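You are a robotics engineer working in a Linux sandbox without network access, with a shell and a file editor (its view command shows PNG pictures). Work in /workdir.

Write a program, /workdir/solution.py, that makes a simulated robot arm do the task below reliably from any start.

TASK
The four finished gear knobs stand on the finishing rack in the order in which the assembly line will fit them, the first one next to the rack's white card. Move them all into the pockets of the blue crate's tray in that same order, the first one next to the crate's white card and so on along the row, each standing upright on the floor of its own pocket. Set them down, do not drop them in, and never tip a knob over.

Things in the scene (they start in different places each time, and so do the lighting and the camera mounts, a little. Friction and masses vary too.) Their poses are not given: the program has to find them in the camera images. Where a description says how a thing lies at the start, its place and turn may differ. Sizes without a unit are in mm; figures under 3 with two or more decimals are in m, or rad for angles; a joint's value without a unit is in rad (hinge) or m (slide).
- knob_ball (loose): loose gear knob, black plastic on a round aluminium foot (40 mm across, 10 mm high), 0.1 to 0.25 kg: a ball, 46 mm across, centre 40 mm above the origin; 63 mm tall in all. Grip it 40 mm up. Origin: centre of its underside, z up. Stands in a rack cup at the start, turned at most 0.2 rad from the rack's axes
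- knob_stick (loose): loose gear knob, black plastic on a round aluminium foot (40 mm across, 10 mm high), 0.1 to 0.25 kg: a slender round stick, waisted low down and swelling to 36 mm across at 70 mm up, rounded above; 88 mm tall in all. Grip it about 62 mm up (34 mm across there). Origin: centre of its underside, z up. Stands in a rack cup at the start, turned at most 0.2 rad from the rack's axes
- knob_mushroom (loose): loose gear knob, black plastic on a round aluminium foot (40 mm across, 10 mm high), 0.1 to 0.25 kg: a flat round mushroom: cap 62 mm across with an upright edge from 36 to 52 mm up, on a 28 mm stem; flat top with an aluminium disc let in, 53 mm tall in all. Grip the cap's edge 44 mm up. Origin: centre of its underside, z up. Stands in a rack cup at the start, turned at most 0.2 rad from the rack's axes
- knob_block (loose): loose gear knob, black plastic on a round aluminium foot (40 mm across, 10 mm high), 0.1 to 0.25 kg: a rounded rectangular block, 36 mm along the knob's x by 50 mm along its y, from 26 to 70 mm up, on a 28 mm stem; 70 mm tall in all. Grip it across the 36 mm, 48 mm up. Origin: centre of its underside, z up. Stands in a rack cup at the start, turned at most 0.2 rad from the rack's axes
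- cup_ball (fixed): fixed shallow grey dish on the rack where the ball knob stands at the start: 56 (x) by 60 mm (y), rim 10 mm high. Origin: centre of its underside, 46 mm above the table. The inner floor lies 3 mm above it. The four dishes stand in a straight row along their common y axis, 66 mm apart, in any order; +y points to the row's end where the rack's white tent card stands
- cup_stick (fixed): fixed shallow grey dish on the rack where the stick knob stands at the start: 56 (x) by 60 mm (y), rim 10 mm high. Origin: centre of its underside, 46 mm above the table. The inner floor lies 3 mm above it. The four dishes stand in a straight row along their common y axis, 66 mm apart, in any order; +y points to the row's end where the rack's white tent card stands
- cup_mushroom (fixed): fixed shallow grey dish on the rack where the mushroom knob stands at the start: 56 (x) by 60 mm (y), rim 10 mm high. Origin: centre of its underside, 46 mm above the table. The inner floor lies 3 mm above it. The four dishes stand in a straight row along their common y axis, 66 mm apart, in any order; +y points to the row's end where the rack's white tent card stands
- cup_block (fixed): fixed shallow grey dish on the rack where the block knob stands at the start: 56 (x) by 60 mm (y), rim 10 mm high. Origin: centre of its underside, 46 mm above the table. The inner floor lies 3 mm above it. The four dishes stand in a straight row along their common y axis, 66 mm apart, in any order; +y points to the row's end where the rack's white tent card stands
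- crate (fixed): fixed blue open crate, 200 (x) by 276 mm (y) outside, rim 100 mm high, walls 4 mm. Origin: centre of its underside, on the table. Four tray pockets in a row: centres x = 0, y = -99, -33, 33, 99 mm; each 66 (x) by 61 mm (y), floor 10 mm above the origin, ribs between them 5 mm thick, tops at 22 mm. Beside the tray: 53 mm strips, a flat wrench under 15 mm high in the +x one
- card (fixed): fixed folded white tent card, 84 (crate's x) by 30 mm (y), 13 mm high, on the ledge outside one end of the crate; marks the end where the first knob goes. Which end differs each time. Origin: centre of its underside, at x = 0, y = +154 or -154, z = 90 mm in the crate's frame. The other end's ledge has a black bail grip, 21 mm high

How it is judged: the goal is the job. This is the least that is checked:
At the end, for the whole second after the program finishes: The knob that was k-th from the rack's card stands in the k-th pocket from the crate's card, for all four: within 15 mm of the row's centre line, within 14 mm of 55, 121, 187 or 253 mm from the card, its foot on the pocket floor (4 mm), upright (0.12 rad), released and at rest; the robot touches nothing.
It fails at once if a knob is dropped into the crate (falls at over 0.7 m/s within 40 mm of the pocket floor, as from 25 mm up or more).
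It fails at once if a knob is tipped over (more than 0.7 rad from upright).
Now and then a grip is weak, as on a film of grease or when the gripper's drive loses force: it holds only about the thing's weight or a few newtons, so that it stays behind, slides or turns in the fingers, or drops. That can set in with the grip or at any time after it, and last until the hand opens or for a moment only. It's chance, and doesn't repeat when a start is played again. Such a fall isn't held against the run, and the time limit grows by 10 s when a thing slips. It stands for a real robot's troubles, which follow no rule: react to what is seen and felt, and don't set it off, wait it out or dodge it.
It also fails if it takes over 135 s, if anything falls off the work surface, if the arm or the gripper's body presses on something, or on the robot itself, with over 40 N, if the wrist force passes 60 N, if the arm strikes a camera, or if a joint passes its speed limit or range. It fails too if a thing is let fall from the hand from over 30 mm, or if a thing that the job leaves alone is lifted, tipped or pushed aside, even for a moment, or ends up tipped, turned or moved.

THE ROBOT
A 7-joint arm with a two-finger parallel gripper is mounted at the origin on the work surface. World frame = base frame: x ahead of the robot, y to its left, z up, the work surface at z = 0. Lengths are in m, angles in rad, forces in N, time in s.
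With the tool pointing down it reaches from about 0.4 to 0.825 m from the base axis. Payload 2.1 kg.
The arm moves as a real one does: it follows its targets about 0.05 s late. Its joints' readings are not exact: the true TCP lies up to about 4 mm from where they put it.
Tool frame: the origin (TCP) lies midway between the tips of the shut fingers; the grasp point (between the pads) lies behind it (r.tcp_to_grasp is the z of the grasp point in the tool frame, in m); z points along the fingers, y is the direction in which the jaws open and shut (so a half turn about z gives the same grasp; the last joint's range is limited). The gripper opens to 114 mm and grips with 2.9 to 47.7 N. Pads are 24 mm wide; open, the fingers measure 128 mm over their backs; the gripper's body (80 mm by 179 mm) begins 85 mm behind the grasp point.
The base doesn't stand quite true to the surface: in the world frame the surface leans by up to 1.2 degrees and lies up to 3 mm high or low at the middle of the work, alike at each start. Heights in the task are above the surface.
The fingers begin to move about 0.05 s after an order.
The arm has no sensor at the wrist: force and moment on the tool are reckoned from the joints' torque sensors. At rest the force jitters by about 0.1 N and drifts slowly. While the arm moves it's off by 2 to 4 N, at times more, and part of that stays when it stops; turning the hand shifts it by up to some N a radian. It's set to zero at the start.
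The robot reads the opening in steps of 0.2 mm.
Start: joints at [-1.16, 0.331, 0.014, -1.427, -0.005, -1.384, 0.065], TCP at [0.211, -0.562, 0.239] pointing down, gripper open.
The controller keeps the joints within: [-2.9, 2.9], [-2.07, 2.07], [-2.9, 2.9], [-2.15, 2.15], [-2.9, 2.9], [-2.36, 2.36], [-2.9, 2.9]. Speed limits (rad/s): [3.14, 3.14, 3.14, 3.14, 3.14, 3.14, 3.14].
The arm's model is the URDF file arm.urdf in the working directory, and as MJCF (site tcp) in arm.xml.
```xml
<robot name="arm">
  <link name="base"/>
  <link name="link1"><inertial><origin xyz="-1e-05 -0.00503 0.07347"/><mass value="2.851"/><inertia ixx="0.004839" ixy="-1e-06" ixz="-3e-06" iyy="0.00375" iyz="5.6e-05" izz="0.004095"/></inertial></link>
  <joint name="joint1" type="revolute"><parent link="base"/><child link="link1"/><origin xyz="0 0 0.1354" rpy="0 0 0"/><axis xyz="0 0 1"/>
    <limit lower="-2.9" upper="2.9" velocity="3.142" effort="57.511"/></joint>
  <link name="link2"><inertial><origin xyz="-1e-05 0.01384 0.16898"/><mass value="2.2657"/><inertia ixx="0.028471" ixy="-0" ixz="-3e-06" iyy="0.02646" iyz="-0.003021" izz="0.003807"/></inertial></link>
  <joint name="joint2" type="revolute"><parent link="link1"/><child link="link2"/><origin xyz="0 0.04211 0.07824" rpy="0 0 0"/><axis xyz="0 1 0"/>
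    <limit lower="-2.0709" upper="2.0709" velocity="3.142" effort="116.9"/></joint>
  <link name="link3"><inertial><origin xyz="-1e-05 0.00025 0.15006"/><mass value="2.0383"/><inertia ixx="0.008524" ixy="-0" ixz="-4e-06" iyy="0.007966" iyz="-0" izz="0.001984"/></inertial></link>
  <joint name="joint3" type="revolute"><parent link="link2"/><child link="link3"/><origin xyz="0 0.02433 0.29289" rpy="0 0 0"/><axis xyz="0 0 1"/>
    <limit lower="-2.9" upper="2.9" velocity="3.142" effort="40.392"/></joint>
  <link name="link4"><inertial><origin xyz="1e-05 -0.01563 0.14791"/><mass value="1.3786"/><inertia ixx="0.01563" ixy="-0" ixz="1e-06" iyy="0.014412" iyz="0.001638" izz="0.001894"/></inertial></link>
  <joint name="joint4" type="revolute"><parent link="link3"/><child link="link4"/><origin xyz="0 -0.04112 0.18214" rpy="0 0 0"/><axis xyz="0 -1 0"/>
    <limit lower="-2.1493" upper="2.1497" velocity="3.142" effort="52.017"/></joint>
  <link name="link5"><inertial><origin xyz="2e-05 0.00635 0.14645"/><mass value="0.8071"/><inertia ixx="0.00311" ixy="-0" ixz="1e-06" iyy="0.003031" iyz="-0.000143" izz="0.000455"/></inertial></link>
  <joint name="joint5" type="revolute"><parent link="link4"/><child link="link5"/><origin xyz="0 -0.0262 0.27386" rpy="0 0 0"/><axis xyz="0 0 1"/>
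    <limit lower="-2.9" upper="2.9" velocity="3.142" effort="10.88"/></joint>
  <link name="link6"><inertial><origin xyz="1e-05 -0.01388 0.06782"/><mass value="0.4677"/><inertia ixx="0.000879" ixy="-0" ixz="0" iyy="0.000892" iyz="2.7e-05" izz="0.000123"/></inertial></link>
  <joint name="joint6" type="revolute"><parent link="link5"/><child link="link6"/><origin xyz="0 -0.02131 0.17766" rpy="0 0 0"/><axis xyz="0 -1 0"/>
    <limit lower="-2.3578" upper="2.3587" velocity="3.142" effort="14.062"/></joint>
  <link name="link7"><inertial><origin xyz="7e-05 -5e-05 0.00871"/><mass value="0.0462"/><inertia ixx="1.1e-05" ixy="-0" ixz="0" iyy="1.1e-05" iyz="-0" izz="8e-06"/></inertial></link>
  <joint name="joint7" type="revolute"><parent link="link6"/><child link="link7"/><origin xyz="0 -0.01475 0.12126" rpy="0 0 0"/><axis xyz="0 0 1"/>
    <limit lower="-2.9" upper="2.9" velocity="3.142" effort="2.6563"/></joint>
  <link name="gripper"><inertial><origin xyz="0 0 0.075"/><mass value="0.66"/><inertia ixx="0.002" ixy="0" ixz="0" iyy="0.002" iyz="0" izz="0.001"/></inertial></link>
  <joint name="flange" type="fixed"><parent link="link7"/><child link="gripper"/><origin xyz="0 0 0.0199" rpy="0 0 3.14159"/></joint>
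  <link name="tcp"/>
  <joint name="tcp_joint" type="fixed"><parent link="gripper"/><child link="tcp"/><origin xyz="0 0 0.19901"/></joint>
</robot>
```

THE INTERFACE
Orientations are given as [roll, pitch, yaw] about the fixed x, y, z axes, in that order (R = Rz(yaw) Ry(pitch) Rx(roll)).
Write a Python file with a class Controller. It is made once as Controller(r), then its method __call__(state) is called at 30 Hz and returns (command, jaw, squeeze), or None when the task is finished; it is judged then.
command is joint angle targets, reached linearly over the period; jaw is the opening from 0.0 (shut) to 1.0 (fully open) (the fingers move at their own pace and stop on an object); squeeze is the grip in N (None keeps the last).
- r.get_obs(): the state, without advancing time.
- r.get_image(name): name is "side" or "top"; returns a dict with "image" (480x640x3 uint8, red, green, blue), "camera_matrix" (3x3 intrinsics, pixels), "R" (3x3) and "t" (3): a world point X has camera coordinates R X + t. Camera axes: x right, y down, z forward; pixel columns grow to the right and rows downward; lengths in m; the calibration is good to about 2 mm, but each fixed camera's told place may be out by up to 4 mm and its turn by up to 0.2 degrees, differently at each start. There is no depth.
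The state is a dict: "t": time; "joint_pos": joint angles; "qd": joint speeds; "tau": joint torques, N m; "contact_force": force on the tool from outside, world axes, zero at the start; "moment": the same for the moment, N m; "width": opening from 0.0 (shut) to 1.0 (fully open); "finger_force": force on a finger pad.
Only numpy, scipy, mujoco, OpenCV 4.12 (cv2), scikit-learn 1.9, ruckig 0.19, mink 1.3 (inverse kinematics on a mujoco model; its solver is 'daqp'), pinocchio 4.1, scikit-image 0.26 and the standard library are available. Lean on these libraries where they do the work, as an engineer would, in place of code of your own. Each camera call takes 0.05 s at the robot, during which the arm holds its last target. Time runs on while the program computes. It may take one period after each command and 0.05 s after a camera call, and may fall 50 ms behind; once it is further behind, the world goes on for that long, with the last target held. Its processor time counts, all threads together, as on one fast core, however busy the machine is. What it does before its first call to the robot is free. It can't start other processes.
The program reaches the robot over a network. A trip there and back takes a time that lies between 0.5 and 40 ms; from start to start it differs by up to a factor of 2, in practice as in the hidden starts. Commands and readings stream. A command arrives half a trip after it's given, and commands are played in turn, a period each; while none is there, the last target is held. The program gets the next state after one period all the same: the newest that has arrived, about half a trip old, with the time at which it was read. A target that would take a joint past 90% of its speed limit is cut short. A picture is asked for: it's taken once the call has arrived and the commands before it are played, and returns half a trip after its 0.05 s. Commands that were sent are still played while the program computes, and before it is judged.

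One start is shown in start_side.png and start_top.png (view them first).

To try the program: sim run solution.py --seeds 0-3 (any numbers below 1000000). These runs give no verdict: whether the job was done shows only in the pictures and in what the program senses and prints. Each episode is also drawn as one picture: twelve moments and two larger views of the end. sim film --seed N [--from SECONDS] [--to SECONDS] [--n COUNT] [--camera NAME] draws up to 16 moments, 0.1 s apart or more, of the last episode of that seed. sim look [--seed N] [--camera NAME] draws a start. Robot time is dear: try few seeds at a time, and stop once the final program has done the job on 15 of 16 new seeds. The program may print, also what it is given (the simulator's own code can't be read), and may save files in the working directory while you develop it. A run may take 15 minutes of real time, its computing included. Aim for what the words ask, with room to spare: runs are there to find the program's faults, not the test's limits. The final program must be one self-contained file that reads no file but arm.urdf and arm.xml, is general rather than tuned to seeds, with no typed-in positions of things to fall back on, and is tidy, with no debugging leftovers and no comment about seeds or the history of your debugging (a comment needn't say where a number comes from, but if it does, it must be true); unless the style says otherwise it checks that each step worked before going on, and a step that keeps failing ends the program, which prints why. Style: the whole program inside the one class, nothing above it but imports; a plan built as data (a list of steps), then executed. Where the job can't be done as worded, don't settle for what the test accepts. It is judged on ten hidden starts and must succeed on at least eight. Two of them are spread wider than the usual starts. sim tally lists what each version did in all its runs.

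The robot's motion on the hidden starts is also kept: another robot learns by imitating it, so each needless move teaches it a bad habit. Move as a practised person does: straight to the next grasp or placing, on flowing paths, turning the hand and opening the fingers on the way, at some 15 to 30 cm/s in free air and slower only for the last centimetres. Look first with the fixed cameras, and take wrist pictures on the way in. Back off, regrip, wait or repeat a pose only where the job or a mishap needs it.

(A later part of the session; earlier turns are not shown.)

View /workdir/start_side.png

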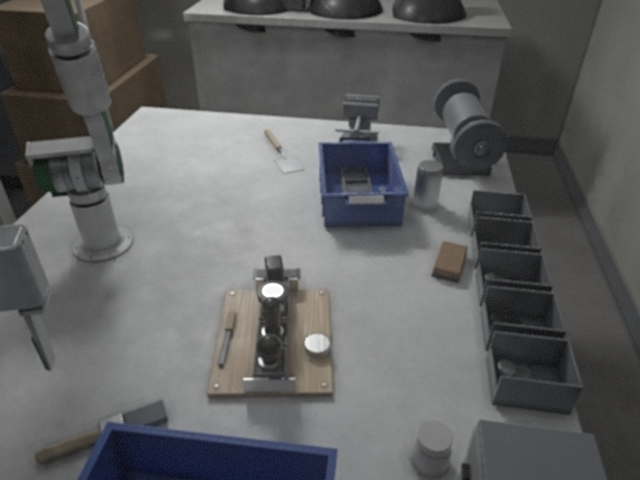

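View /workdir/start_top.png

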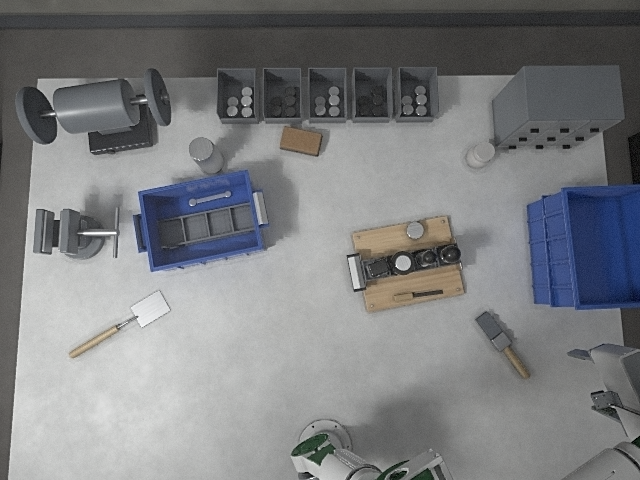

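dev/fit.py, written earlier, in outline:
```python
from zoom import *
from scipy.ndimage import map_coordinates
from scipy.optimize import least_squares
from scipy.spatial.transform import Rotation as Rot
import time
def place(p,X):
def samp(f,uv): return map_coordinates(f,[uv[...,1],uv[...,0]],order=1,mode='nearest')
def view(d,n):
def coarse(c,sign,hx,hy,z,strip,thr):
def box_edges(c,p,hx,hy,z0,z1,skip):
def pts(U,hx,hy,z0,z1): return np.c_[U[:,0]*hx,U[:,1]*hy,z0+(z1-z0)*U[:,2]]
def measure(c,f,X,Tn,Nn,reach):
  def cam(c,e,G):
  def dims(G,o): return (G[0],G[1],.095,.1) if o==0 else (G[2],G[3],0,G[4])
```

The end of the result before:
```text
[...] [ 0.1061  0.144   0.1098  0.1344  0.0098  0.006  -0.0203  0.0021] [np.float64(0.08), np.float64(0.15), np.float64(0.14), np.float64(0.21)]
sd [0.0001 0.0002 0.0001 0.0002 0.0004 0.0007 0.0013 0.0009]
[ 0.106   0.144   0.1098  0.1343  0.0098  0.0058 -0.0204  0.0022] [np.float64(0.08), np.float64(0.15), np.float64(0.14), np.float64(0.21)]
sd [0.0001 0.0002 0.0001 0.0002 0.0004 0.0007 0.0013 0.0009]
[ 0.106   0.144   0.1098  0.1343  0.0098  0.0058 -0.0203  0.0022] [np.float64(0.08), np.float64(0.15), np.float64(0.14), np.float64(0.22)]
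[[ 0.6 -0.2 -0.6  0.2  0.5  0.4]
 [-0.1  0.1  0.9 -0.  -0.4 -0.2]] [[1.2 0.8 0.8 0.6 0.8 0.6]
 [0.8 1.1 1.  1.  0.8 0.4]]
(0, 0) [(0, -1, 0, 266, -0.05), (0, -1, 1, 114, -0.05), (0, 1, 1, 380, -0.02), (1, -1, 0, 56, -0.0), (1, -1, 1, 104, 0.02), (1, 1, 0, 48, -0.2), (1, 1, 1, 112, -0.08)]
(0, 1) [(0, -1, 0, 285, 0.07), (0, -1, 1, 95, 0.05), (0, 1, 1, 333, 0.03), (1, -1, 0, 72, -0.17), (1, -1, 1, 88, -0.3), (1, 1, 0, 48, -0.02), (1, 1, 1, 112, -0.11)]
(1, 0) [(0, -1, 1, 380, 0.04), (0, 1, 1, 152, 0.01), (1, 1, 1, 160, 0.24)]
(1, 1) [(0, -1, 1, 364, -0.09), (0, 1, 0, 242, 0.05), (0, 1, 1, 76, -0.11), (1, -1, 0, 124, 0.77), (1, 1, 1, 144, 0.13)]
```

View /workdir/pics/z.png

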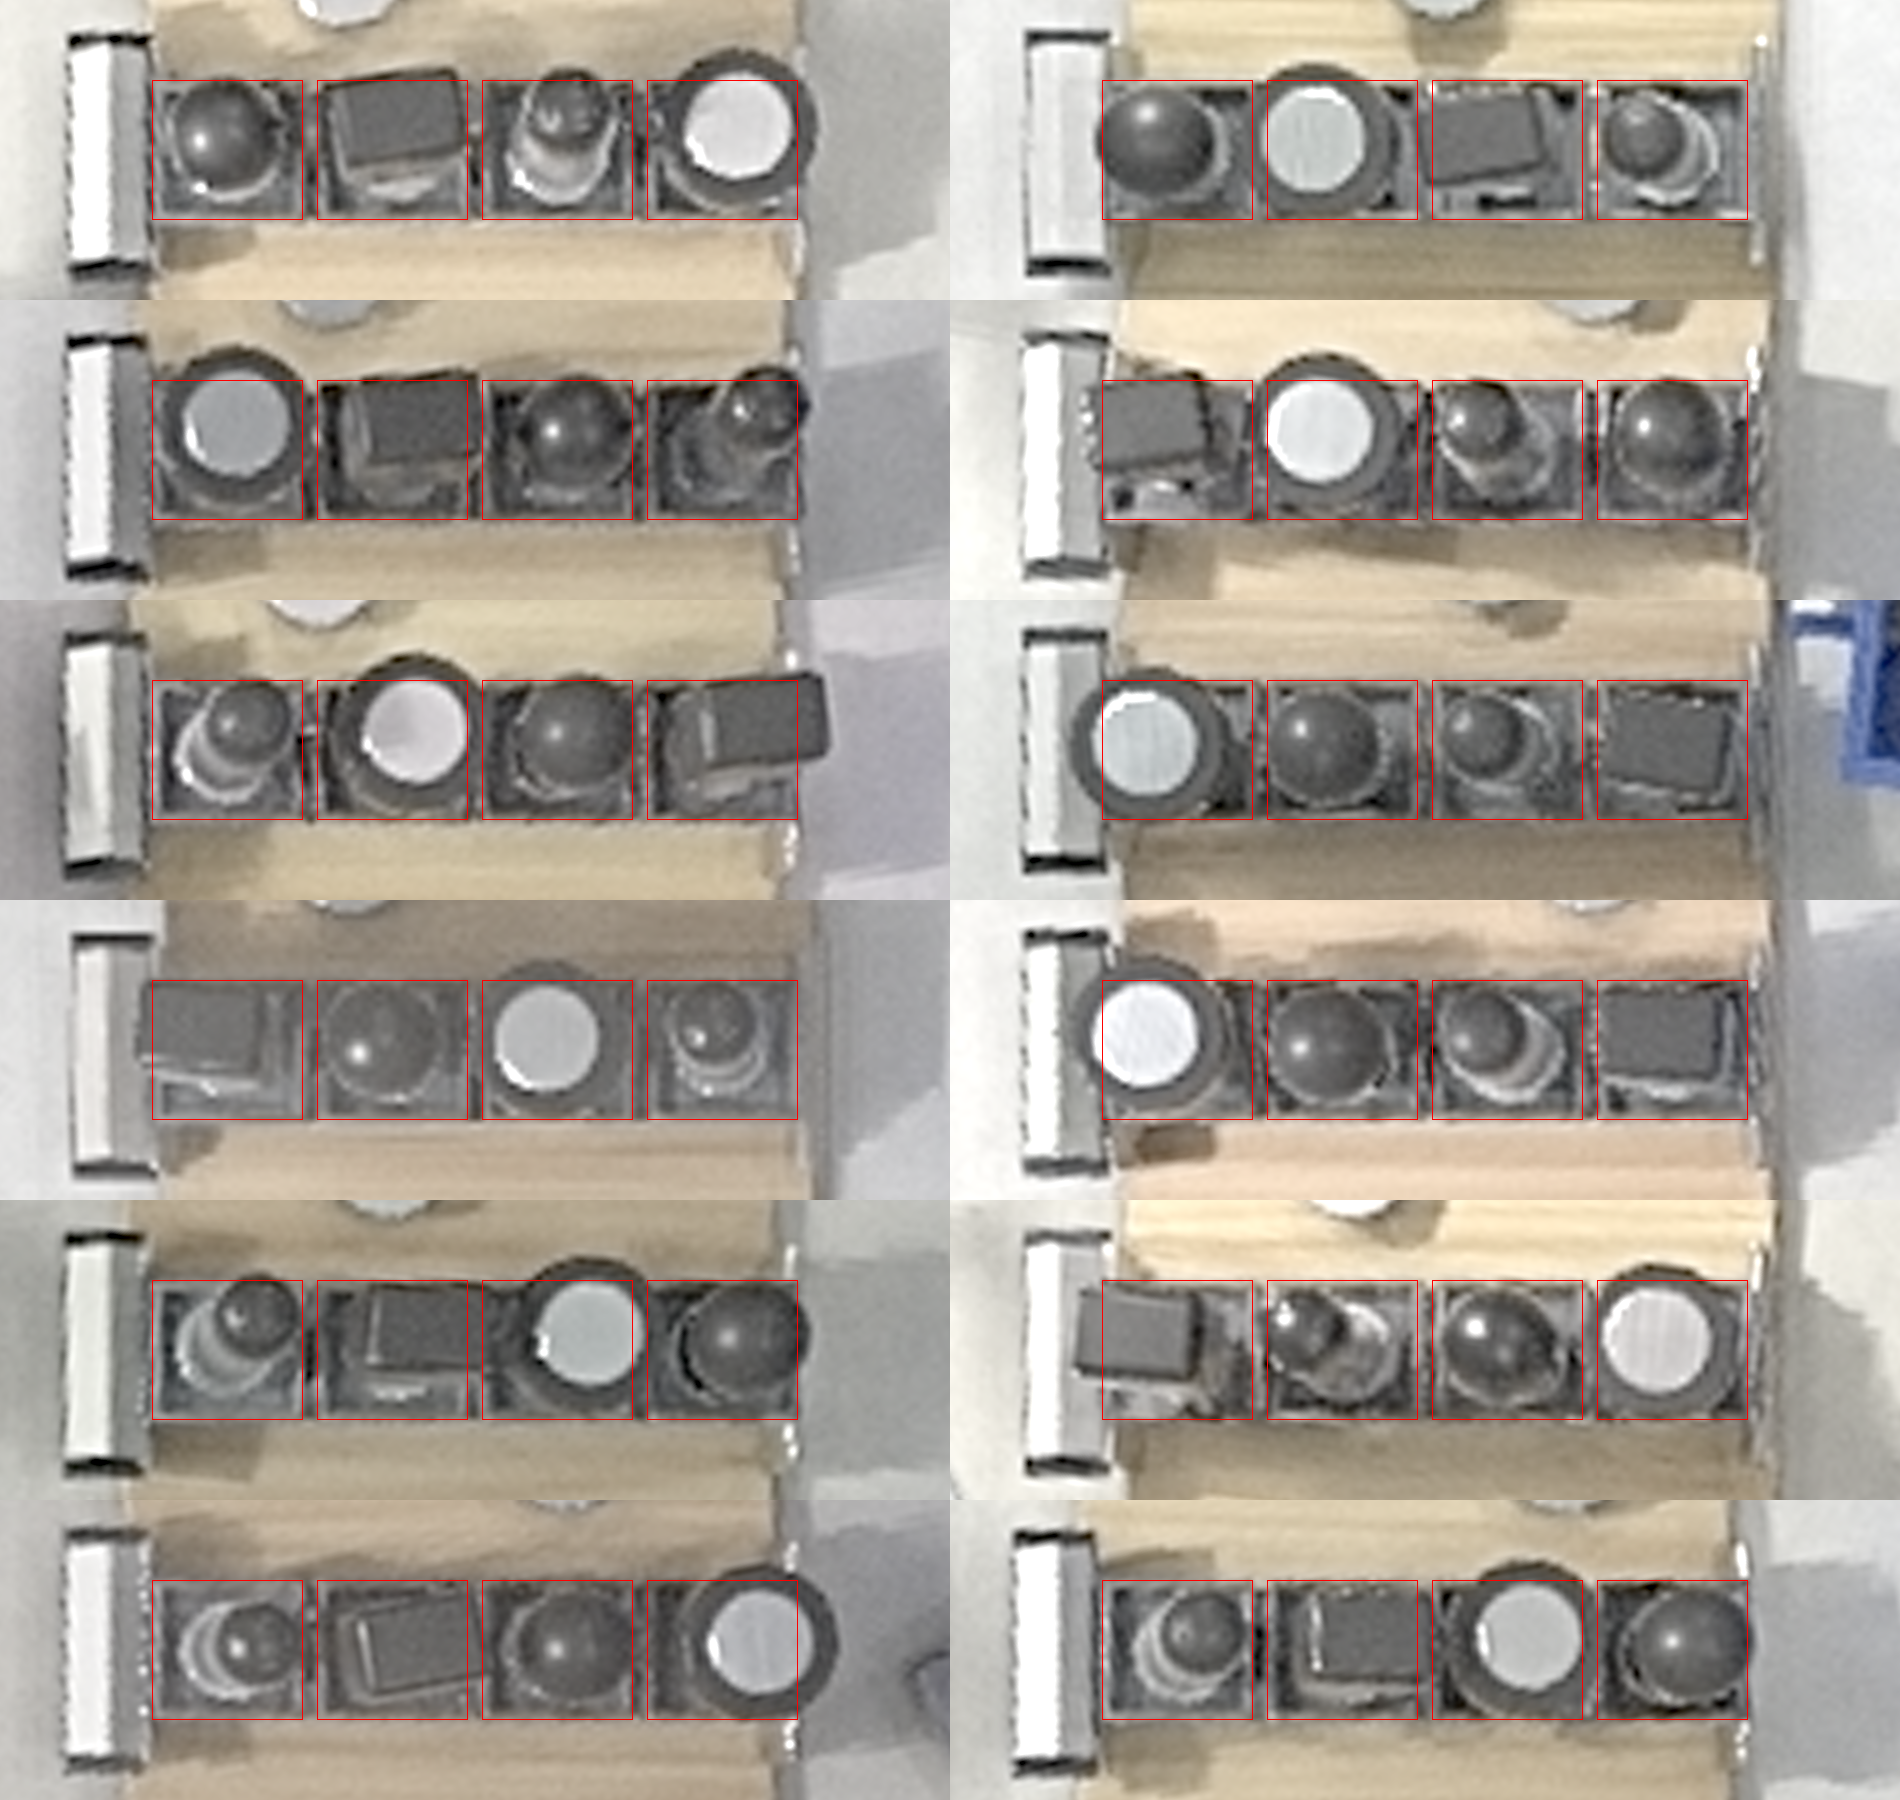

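```bash
cd /workdir; cat > dev/cls.py <<'E'
from fit import *
import itertools,sys
G,P,E,C=pickle.load(open('data/fit.pkl','rb'))
names=['ball','stick','mush','block']
def contour(kind,eye,yaw):
    a=np.linspace(0,2*np.pi,40,endpoint=False); ring=np.c_[np.cos(a),np.sin(a),0*a]
    if kind in('ball','stick'):
        r,z=(.023,.04) if kind=='ball' else (.0178,.070)
        d=eye-[0,0,z]; d/=np.linalg.norm(d); u=np.cross(d,[0,1,0]); u/=np.linalg.norm(u); v=np.cross(d,u)
        return np.array([0,0,z]),r*(ring[:,:1]*u+ring[:,1:2]*v)
    if kind=='mush': return np.array([0,0,.053]),.021*ring
    t=np.linspace(-.8,.8,10); o=np.ones(10)
    return np.array([0,0,.069]),place([0,0,yaw],np.c_[np.r_[o,-t,-o,t]*.0175,np.r_[t,o,-t,-o]*.0245,np.zeros(40)])
def score(c,L,kind,pose):
    eye=-c['R'].T@c['t']-pose[:3]; gx,gy=L; best=(-9,)
    g=np.arange(-6,6.1,1)*1e-3; off=np.stack(np.meshgrid(g,g,[0]),-1).reshape(-1,3)
    for yaw in (np.arange(-.24,.25,.04) if kind=='block' else [0]):
        ce,rim=contour(kind,eye,pose[3]+yaw); o=pose[:3]+ce
        uv=proj(c,o+rim); m=proj(c,o); t=np.roll(uv,-1,0)-np.roll(uv,1,0); t/=np.linalg.norm(t,axis=1)[:,None]
        sh=(proj(c,o+off)-m)[:,None]
        ax,ay=samp(gx,uv+sh),samp(gy,uv+sh)
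        al=ax*t[:,0]+ay*t[:,1]; ac=ax*t[:,1]-ay*t[:,0]
        e=((ac**2-al**2)/(ac**2+al**2+.05**2)).mean(1)
        inn=np.vstack([m+(uv-m)*k for k in(.6,.75)])+sh
        q=samp(gx,inn)**2+samp(gy,inn)**2; s=e-W*(q/(q+.08**2)).mean(1)
        i=s.argmax()
        if s[i]>best[0]: best=(s[i],off[i],yaw)
    return best
W=float(sys.argv[1])
rows=[]
for s in range(20):
    v=view(load(s),'top'); c=C[s][0]; l=cv2.GaussianBlur(np.log(v['grey']+10),(0,0),.6)
    L=[cv2.Scharr(l,-1,*k)/32 for k in((1,0),(0,1))]
    cups=place(P[s,1],[[0,y,.049] for y in(.099,.033,-.033,-.099)])
    R=[[score(c,L,k,np.r_[p,P[s,1,2]]) for k in names] for p in cups]; S=np.array([[x[0] for x in r] for r in R])
    pp=sorted(itertools.permutations(range(4)),key=lambda p:-S[range(4),p].sum()); p=pp[0]
    print(s,[names[i] for i in p],S[range(4),p].round(2),'margin %.2f'%(S[range(4),p].sum()-S[range(4),pp[1]].sum()),[(R[i][p[i]][1][:2]*1e3).round().astype(int).tolist() for i in range(4)])
    m=proj(c,cups.mean(0)+[0,0,.04]); o=cv2.resize(cv2.getRectSubPix(v['im'],(126,52),tuple(m)),None,fx=5,fy=5,interpolation=cv2.INTER_CUBIC); o=(255*np.clip(o/200,0,1)**.7).astype(np.uint8)
    for i in range(4):
        _,off,yaw=R[i][p[i]]; ce,rim=contour(names[p[i]],-c['R'].T@c['t']-cups[i],P[s,1,2]+yaw)
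        for u in (proj(c,cups[i]+off+ce+rim)-m)*5+[314.5,129.5]: cv2.circle(o,tuple(u.round().astype(int)),1,(255,0,0),-1)
    rows.append(o)
rows.append(o*0)
cv2.imwrite('pics/z.png',np.vstack([np.hstack(rows[i*3:i*3+3]) for i in range(7)])[...,::-1])
E
python3 dev/cls.py 0 | cut -c1-90; python3 dev/cls.py 0.7
```

View /workdir/pics/z.png

```text
0 ['ball', 'block', 'stick', 'mush'] [0.56 0.8  0.66 0.97] margin 0.01 [[-1, 4], [0, -1], 
1 ['ball', 'mush', 'block', 'stick'] [0.67 0.97 0.65 0.67] margin 0.05 [[1, -1], [1, -1], 
2 ['mush', 'block', 'ball', 'stick'] [0.97 0.7  0.51 0.73] margin 0.06 [[-1, 1], [-3, 1], 
3 ['block', 'mush', 'stick', 'ball'] [0.68 0.98 0.68 0.58] margin 0.00 [[2, -6], [1, 1], [
4 ['ball', 'stick', 'mush', 'block'] [0.55 0.97 0.72 0.83] margin 0.04 [[-4, 3], [-3, 4], 
5 ['mush', 'ball', 'stick', 'block'] [0.98 0.51 0.58 0.63] margin 0.08 [[1, 1], [2, 3], [4
6 ['block', 'stick', 'mush', 'ball'] [0.73 0.52 0.96 0.58] margin 0.04 [[1, -3], [-3, -6],
7 ['mush', 'ball', 'stick', 'block'] [0.98 0.59 0.7  0.68] margin 0.04 [[1, 0], [3, 3], [2
8 ['stick', 'block', 'mush', 'ball'] [0.68 0.59 0.97 0.67] margin 0.03 [[2, -1], [-2, 5], 
9 ['block', 'stick', 'mush', 'ball'] [0.86 0.58 0.69 0.92] margin 0.06 [[0, -4], [0, 1], [
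10 ['mush', 'block', 'ball', 'stick'] [0.59 0.5  0.57 0.96] margin 0.01 [[-1, 3], [6, -4],
11 ['mush', 'block', 'stick', 'ball'] [0.66 0.69 0.97 0.69] margin 0.06 [[-5, 5], [-1, 3],
12 ['stick', 'ball', 'block', 'mush'] [0.97 0.63 0.77 0.71] margin 0.04 [[0, -2], [-1, -3]
13 ['mush', 'stick', 'block', 'ball'] [0.76 0.55 0.67 0.9 ] margin 0.01 [[-3, -4], [5, 0],
14 ['stick', 'ball', 'mush', 'block'] [0.97 0.52 0.69 0.58] margin 0.08 [[0, -3], [1, -3],
15 ['block', 'stick', 'mush', 'ball'] [0.69 0.64 0.96 0.58] margin 0.01 [[-2, -1], [1, -2]
16 ['stick', 'ball', 'block', 'mush'] [0.72 0.87 0.61 0.79] margin 0.11 [[1, 2], [2, 3], [
17 ['mush', 'ball', 'block', 'stick'] [0.56 0.89 0.53 0.64] margin 0.09 [[0, -2], [3, -3],
18 ['mush', 'ball', 'stick', 'block'] [0.84 0.91 0.66 0.87] margin 0.09 [[0, 2], [0, -3], 
19 ['block', 'stick', 'mush', 'ball'] [0.6  0.96 0.81 0.62] margin 0.03 [[2, -4], [-3, -1]
0 ['mush', 'block', 'ball', 'stick'] [0.13 0.59 0.19 0.89] margin 0.05 [[-3, -3], [-1, -1], [-5, -1], [-4, 2]]
1 ['mush', 'stick', 'block', 'ball'] [0.37 0.91 0.38 0.08] margin 0.03 [[-1, -6], [-1, -6], [0, -2], [0, 0]]
2 ['mush', 'block', 'stick', 'ball'] [0.8  0.48 0.25 0.04] margin 0.03 [[-1, 1], [-4, -5], [-5, 3], [-1, -6]]
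3 ['block', 'stick', 'ball', 'mush'] [0.37 0.92 0.08 0.21] margin 0.12 [[1, -5], [-1, -4], [0, -2], [-2, -1]]
4 ['ball', 'stick', 'mush', 'block'] [0.15 0.89 0.4  0.63] margin 0.11 [[-4, 4], [-3, 4], [0, 1], [1, 3]]
5 ['stick', 'ball', 'block', 'mush'] [0.9  0.22 0.15 0.4 ] margin 0.11 [[-1, -4], [2, 3], [4, -5], [2, -2]]
6 ['block', 'mush', 'stick', 'ball'] [0.58 0.32 0.89 0.29] margin 0.03 [[2, -3], [-1, -3], [-4, -1], [1, 1]]
7 ['stick', 'mush', 'ball', 'block'] [0.92 0.33 0.22 0.5 ] margin 0.07 [[-1, -5], [-2, -1], [-2, -2], [1, 0]]
8 ['ball', 'block', 'stick', 'mush'] [0.19 0.38 0.93 0.36] margin 0.09 [[3, 0], [-2, 5], [-4, 5], [-1, 2]]
9 ['block', 'ball', 'mush', 'stick'] [0.5  0.05 0.25 0.91] margin 0.20 [[0, -2], [2, -5], [-1, -4], [-3, -2]]
10 ['ball', 'block', 'mush', 'stick'] [0.21 0.35 0.35 0.91] margin 0.06 [[-2, 3], [6, -4], [1, 5], [2, 6]]
11 ['mush', 'block', 'stick', 'ball'] [0.32 0.47 0.94 0.36] margin 0.10 [[-5, 4], [-2, 3], [-1, 6], [0, 5]]
12 ['stick', 'ball', 'block', 'mush'] [0.91 0.17 0.6  0.41] margin 0.09 [[0, -3], [-1, -3], [-1, -2], [1, -2]]
13 ['mush', 'ball', 'block', 'stick'] [0.59 0.01 0.44 0.91] margin 0.03 [[-3, -4], [1, -5], [1, -3], [-2, -4]]
14 ['stick', 'ball', 'mush', 'block'] [0.91 0.02 0.28 0.35] margin 0.23 [[0, -3], [0, -3], [-1, -1], [-1, 1]]
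15 ['block', 'ball', 'stick', 'mush'] [0.48 0.14 0.88 0.51] margin 0.06 [[-2, -1], [3, -2], [-6, 4], [-4, 1]]
16 ['ball', 'stick', 'block', 'mush'] [-0.07  0.93  0.34  0.47] margin 0.08 [[2, 1], [0, -4], [-6, 1], [2, -1]]
17 ['mush', 'stick', 'block', 'ball'] [0.37 0.89 0.46 0.18] margin 0.04 [[0, -2], [-1, -1], [-2, -5], [1, 3]]
18 ['ball', 'stick', 'mush', 'block'] [0.36 0.87 0.2  0.62] margin 0.03 [[2, 1], [-4, 2], [2, -2], [-1, -2]]
19 ['block', 'stick', 'mush', 'ball'] [0.44 0.91 0.44 0.4 ] margin 0.09 [[2, -5], [-3, -2], [-2, -1], [1, 1]]
```

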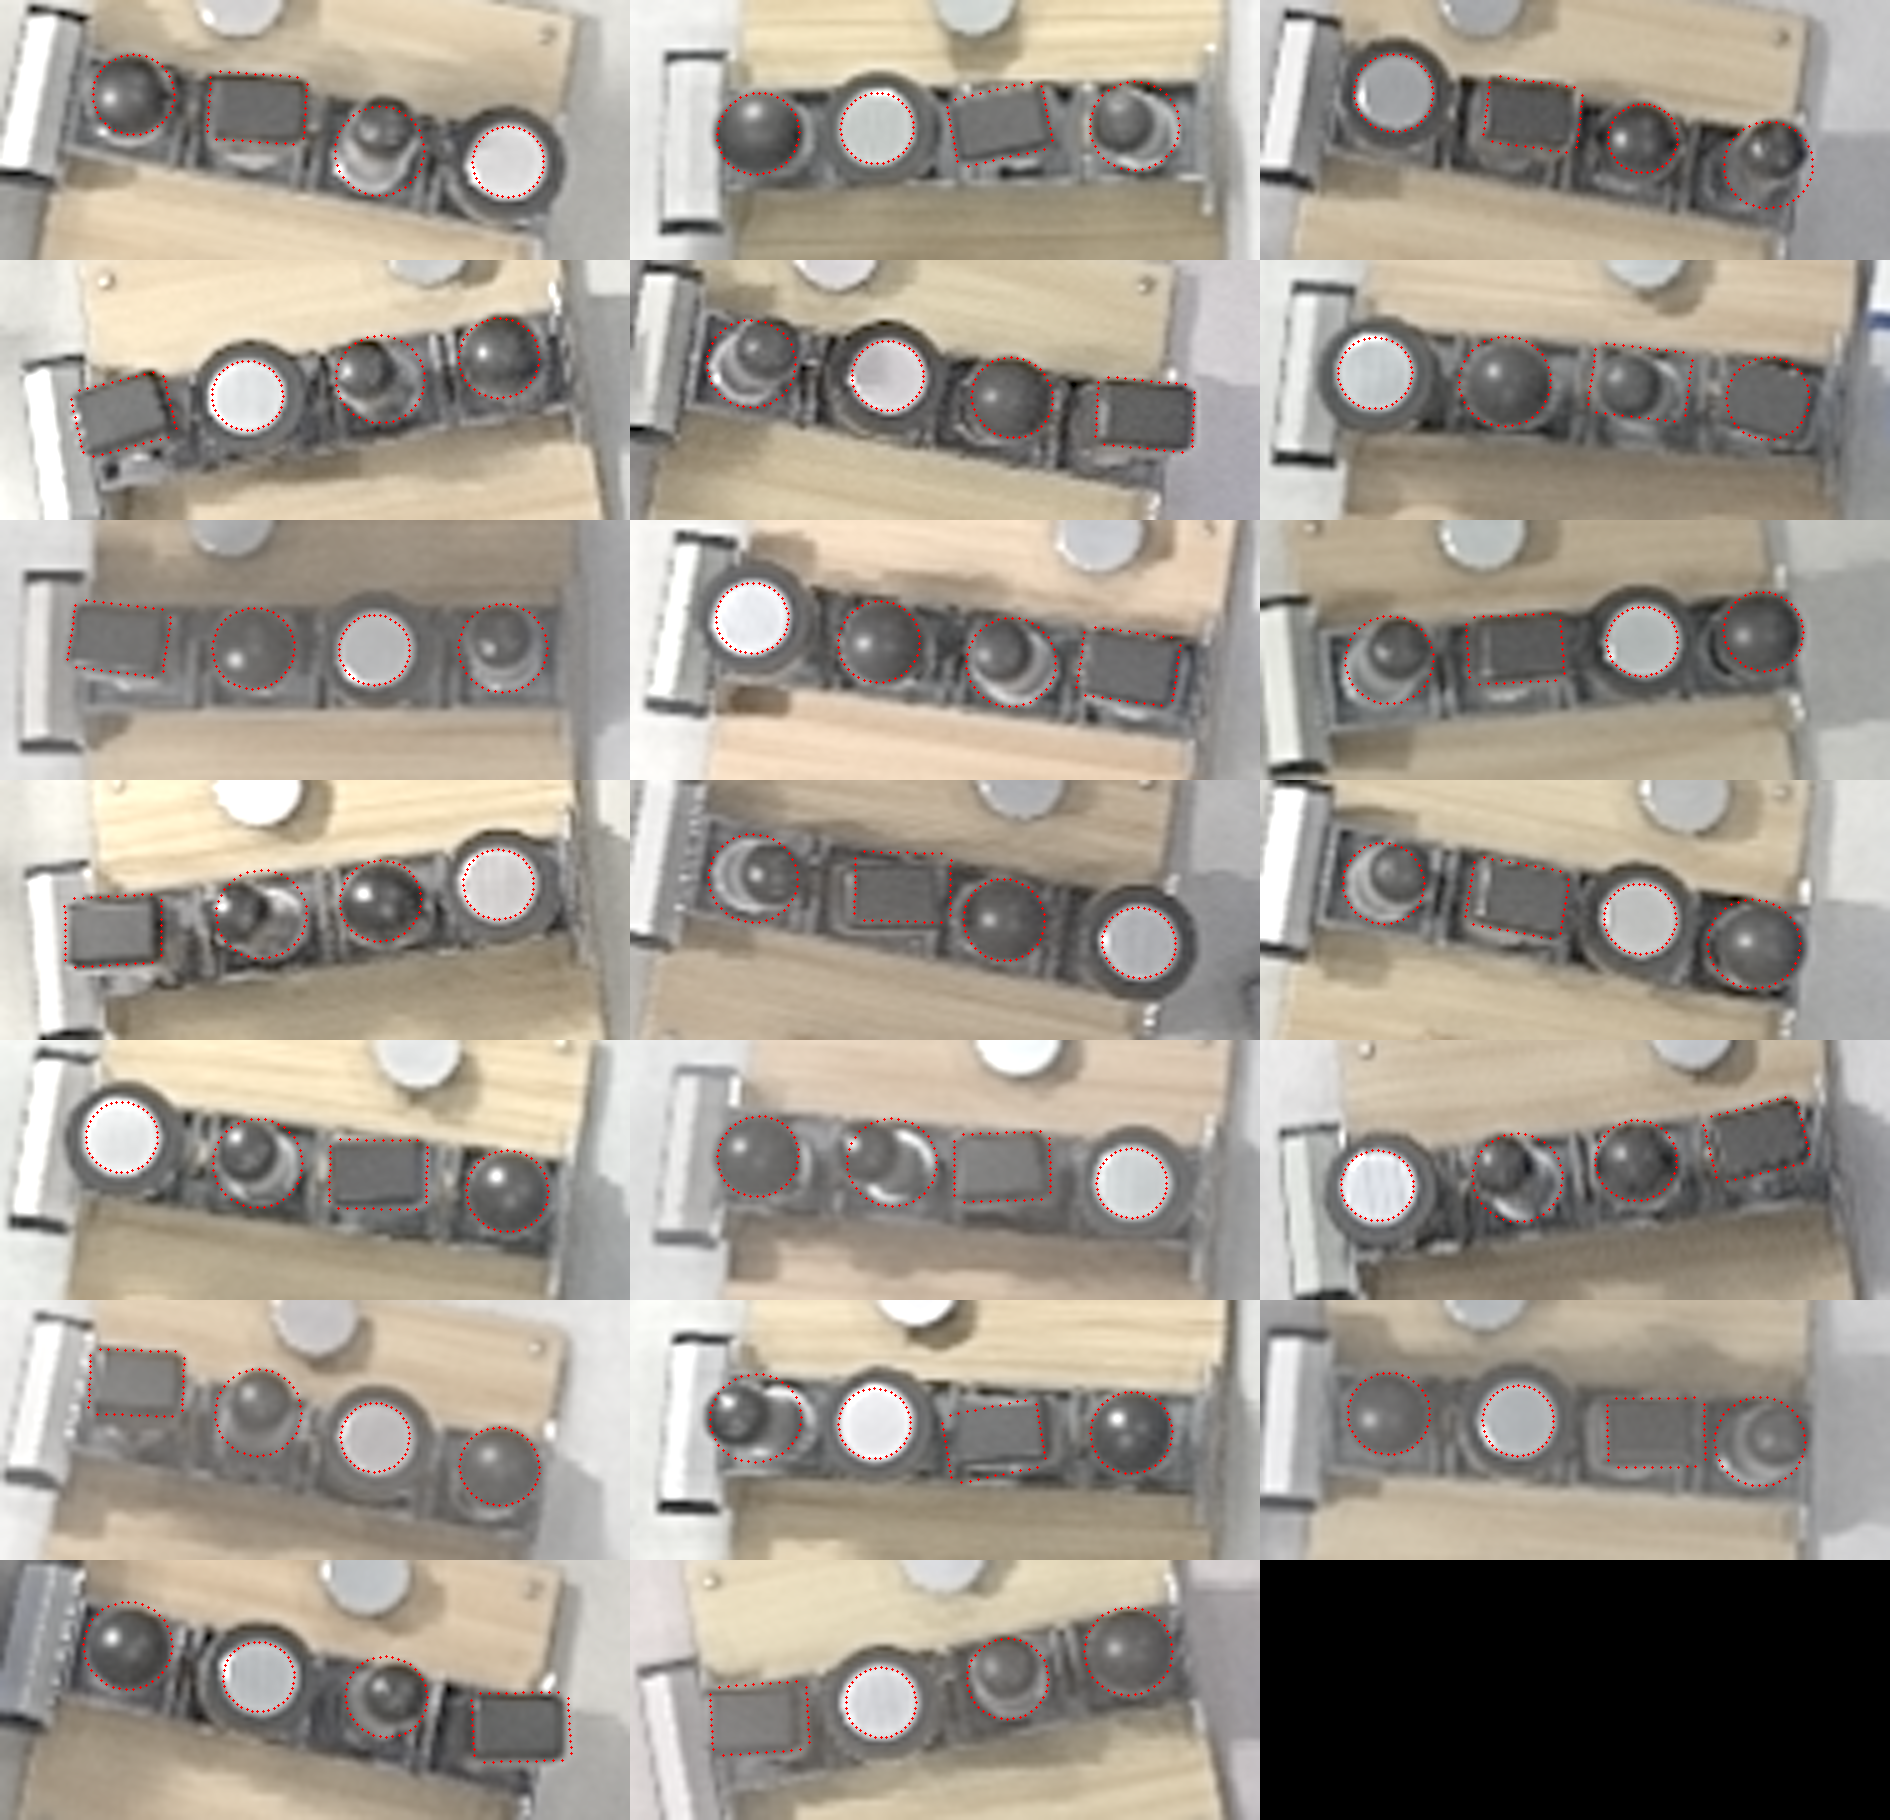

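```bash
cd /workdir; cat > dev/labels.py <<'E'
LAB="bksm bmks mkbs kmsb smbk mbsk kbms mbsk skmb ksbm skbm skmb mskb bskm msbk ksmb smkb bmks bmsk kmsb".split()
E
cat > dev/prof.py <<'E'
from fit import *
from labels import LAB
import matplotlib; matplotlib.use('Agg'); import matplotlib.pyplot as plt
E
cat > dev/prof.py <<'E'
from fit import *
from labels import LAB
np.set_printoptions(linewidth=200,suppress=True,precision=2)
G,P,E,C=pickle.load(open('data/fit.pkl','rb'))
a=np.linspace(0,2*np.pi,32,endpoint=False); ring=np.c_[np.cos(a),np.sin(a),0*a]; rs=np.arange(2,33,2)*1e-3
out={}; pat={}
for s in range(20):
    v=view(load(s),'top'); c=C[s][0]; l=np.log(v['grey']+10)
    for k,p in zip(LAB[s],place(P[s,1],[[0,y,.049] for y in(.099,.033,-.033,-.099)])):
        for z in(.04,.07):
            pr=samp(l,proj(c,p+[0,0,z]+rs[:,None,None]*ring)); pr=np.median(pr,1); out.setdefault((z,k),[]).append(pr-pr[:6].mean())
print(rs*1e3)
for k in sorted(out): print(k,np.mean(out[k],0)); print('       sd  ',np.std(out[k],0))
E
python3 dev/prof.py
```

```text
[ 2.  4.  6.  8. 10. 12. 14. 16. 18. 20. 22. 24. 26. 28. 30. 32.]
(0.04, 'b') [ 0.07  0.07  0.04 -0.   -0.06 -0.11 -0.16 -0.19 -0.18 -0.08  0.08  0.16  0.14  0.13  0.19  0.25]
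       sd   [0.04 0.02 0.03 0.03 0.02 0.04 0.06 0.07 0.08 0.09 0.1  0.12 0.14 0.13 0.14 0.15]
(0.04, 'k') [ 0.01  0.    0.    0.   -0.   -0.   -0.01 -0.01 -0.01 -0.01  0.    0.02  0.05  0.05  0.08  0.14]
       sd   [0.01 0.01 0.01 0.01 0.01 0.01 0.02 0.03 0.03 0.06 0.08 0.08 0.08 0.08 0.11 0.1 ]
(0.04, 'm') [-0.01 -0.   -0.   -0.    0.    0.01  0.02  0.03 -0.03 -0.47 -0.84 -0.86 -0.9  -0.9  -0.84 -0.73]
       sd   [0.02 0.01 0.01 0.01 0.01 0.01 0.02 0.02 0.05 0.15 0.11 0.11 0.12 0.13 0.14 0.15]
(0.04, 's') [ 0.02 -0.04 -0.05 -0.03  0.02  0.08  0.17  0.25  0.23  0.15  0.1   0.11  0.12  0.14  0.18  0.24]
       sd   [0.16 0.09 0.05 0.08 0.1  0.09 0.11 0.12 0.14 0.15 0.17 0.17 0.18 0.18 0.16 0.16]
(0.07, 'b') [ 0.11  0.06  0.01 -0.04 -0.08 -0.07 -0.06 -0.02  0.03  0.1   0.15  0.19  0.2   0.25  0.31  0.34]
       sd   [0.18 0.05 0.05 0.07 0.08 0.11 0.14 0.21 0.22 0.22 0.22 0.22 0.23 0.21 0.2  0.22]
(0.07, 'k') [ 0.   -0.    0.    0.    0.   -0.01 -0.02 -0.03 -0.02  0.    0.07  0.13  0.19  0.21  0.24  0.27]
       sd   [0.01 0.01 0.01 0.01 0.   0.01 0.02 0.02 0.02 0.04 0.11 0.14 0.19 0.2  0.2  0.17]
(0.07, 'm') [-0.01 -0.   -0.   -0.    0.    0.01  0.01 -0.02 -0.13 -0.65 -0.86 -0.82 -0.86 -0.84 -0.72 -0.64]
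       sd   [0.01 0.01 0.   0.01 0.01 0.01 0.03 0.04 0.11 0.16 0.15 0.18 0.16 0.14 0.19 0.2 ]
(0.07, 's') [ 0.09  0.08  0.07 -0.01 -0.09 -0.15 -0.08  0.16  0.31  0.36  0.34  0.3   0.28  0.3   0.29  0.29]
       sd   [0.03 0.03 0.03 0.03 0.03 0.06 0.07 0.08 0.11 0.13 0.15 0.16 0.17 0.17 0.18 0.19]
```

```bash
cd /workdir; cat > dev/cls.py <<'E'
from fit import *
from labels import LAB
import itertools,sys
np.set_printoptions(linewidth=200,suppress=True,precision=2)
G,P,E,C=pickle.load(open('data/fit.pkl','rb'))
a=np.linspace(0,2*np.pi,32,endpoint=False); ring=np.c_[np.cos(a),np.sin(a),0*a]
g=np.arange(-3,3.1,1)*1e-3; off=np.stack(np.meshgrid(g,g,[0]),-1).reshape(-1,1,3)
SP=dict(b=(.04,.1,[(.010,.017),(.0235,.018)]),s=(.074,.1,[(.006,.012),(.0175,.0125)]),m=(.053,.6,[(.017,.024)]))
def score(c,l,k,p,yaw):
    at=lambda X:samp(l,proj(c,p+off+X))
    if k!='k':
        z,sc,prs=SP[k]; s=np.mean([np.tanh((at(ring*r1+[0,0,z])-at(ring*r2+[0,0,z]))/sc).mean(1) for r1,r2 in prs],0)
        return s.max(),off[s.argmax(),0],0
    best=(-9,)
    t=np.linspace(-1,1,9); o=np.ones(9)
    rect=lambda hx,hy,y:place([0,0,yaw+y],np.c_[np.r_[o*hx,-t*.012,-o*hx,t*.012],np.r_[t*.019,o*hy,-t*.019,-o*hy],np.full(36,.07)])
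    face=np.stack(np.meshgrid(np.linspace(-.011,.011,5),np.linspace(-.017,.017,7),[.07]),-1).reshape(-1,3)
    v=at(place([0,0,yaw],face)); m=np.median(v,1)[:,None]; flat=1-np.tanh(abs(v-m)/.05).mean(1)
    for y in np.arange(-.24,.25,.03):
        d=lambda hx,hy:np.tanh(abs(at(rect(hx,hy,y))-m)/.15).mean(1)
        s=d(.018,.025)-d(.0135,.0205); i=s.argmax()
        if s[i]>best[0]: best=(s[i],off[i,0],y,flat[i])
    return best[3],best[1],best[2]
rows=[];OF={}
for s in range(20):
    v=view(load(s),'top'); c=C[s][0]; l=np.log(v['grey']+10)
    cups=place(P[s,1],[[0,y,.049] for y in(.099,.033,-.033,-.099)])
    R=[[score(c,l,k,p,P[s,1,2]) for k in 'bsmk'] for p in cups]; S=np.array([[x[0] for x in r] for r in R])
    pp=sorted(itertools.permutations(range(4)),key=lambda p:-S[range(4),p].sum()); p=pp[0]
    print(s,''.join('bsmk'[i] for i in p)==LAB[s],S[range(4),p],'margin %.2f'%(S[range(4),p].sum()-S[range(4),pp[1]].sum()),[(R[i][p[i]][1][:2]*1e3).round().astype(int).tolist() for i in range(4)])
    m=proj(c,cups.mean(0)+[0,0,.04]); o=cv2.resize(cv2.getRectSubPix(v['im'],(126,52),tuple(m)),None,fx=5,fy=5,interpolation=cv2.INTER_CUBIC); o=(255*np.clip(o/200,0,1)**.7).astype(np.uint8)
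    for i in range(4):
        _,of,yaw=R[i][p[i]]; k='bsmk'[p[i]]; OF.setdefault(k,[]).append(of[:2]*1e3)
        X=place([0,0,P[s,1,2]+yaw],[[x*.018,y*.025,.07] for x in np.linspace(-1,1,5) for y in np.linspace(-1,1,7) if max(abs(x),abs(y))==1]) if k=='k' else ring*dict(b=.023,s=.016,m=.021)[k]+[0,0,SP[k][0]]
        for u in (proj(c,cups[i]+of+X)-m)*5+[314.5,129.5]: cv2.circle(o,tuple(u.round().astype(int)),1,(255,0,0),-1)
    rows.append(o)
for k in OF: print(k,np.mean(OF[k],0),np.std(OF[k],0))
rows.append(o*0)
cv2.imwrite('pics/z.png',np.vstack([np.hstack(rows[i*3:i*3+3]) for i in range(7)])[...,::-1])
E
python3 dev/cls.py
```

View /workdir/pics/z.png

```text
0 True [0.94 0.53 0.98 0.96] margin 1.04 [[0, 0], [0, 1], [-1, 0], [0, 0]]
1 True [0.91 0.92 0.41 0.81] margin 0.70 [[1, -1], [2, -1], [-3, 1], [0, 3]]
2 True [0.93 0.48 0.74 0.95] margin 0.82 [[0, 1], [-3, -3], [-1, 0], [0, 2]]
3 True [0.48 0.95 0.84 0.7 ] margin 0.72 [[3, 2], [1, 1], [1, 2], [3, 1]]
4 True [0.97 0.96 0.85 0.36] margin 0.98 [[-1, 1], [0, 0], [0, -1], [3, 0]]
5 True [0.94 0.83 0.89 0.59] margin 0.92 [[1, 1], [0, 0], [2, 1], [2, -1]]
6 True [0.61 0.71 0.88 0.89] margin 0.62 [[-2, 0], [0, -1], [-2, 1], [2, 1]]
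7 True [0.95 0.7  0.76 0.5 ] margin 0.53 [[1, 1], [-1, -1], [-1, -1], [3, 2]]
8 True [0.93 0.57 0.96 0.84] margin 0.89 [[3, 1], [-3, -3], [0, 0], [0, -1]]
9 True [0.41 0.94 0.74 0.92] margin 0.38 [[3, 2], [1, 0], [0, -2], [-1, 1]]
10 True [0.87 0.44 0.85 0.94] margin 0.81 [[0, 0], [-2, -2], [0, 1], [2, 0]]
11 True [0.98 0.53 0.94 0.79] margin 0.85 [[-1, -2], [0, -3], [1, 3], [1, 0]]
12 True [0.96 0.86 0.65 0.75] margin 0.88 [[3, 1], [2, 0], [2, 1], [1, -3]]
13 True [0.74 0.92 0.5  0.9 ] margin 0.49 [[0, 1], [3, 1], [3, 3], [1, -2]]
14 True [0.93 0.95 0.84 0.43] margin 0.73 [[1, 1], [2, 0], [1, 2], [2, 3]]
15 True [0.46 0.96 0.84 0.81] margin 0.81 [[1, 2], [-1, -1], [-1, 1], [-1, -2]]
16 True [0.99 0.95 0.43 0.95] margin 0.62 [[2, 0], [2, 0], [1, 1], [3, 1]]
17 True [0.81 0.88 0.51 0.92] margin 0.86 [[1, -1], [2, -2], [-3, -3], [1, 0]]
18 True [0.85 0.94 1.   0.42] margin 0.63 [[1, -1], [-2, -1], [2, -1], [3, -2]]
19 True [0.43 0.93 0.92 0.87] margin 0.60 [[3, 3], [-1, 0], [3, -1], [2, -2]]
b [ 0.55 -0.5 ] [1.12 1.24]
k [0.65 0.2 ] [2.37 2.14]
s [0.95 0.3 ] [1.43 1.19]
m [0.5 0.3] [1.36 1.14]
```

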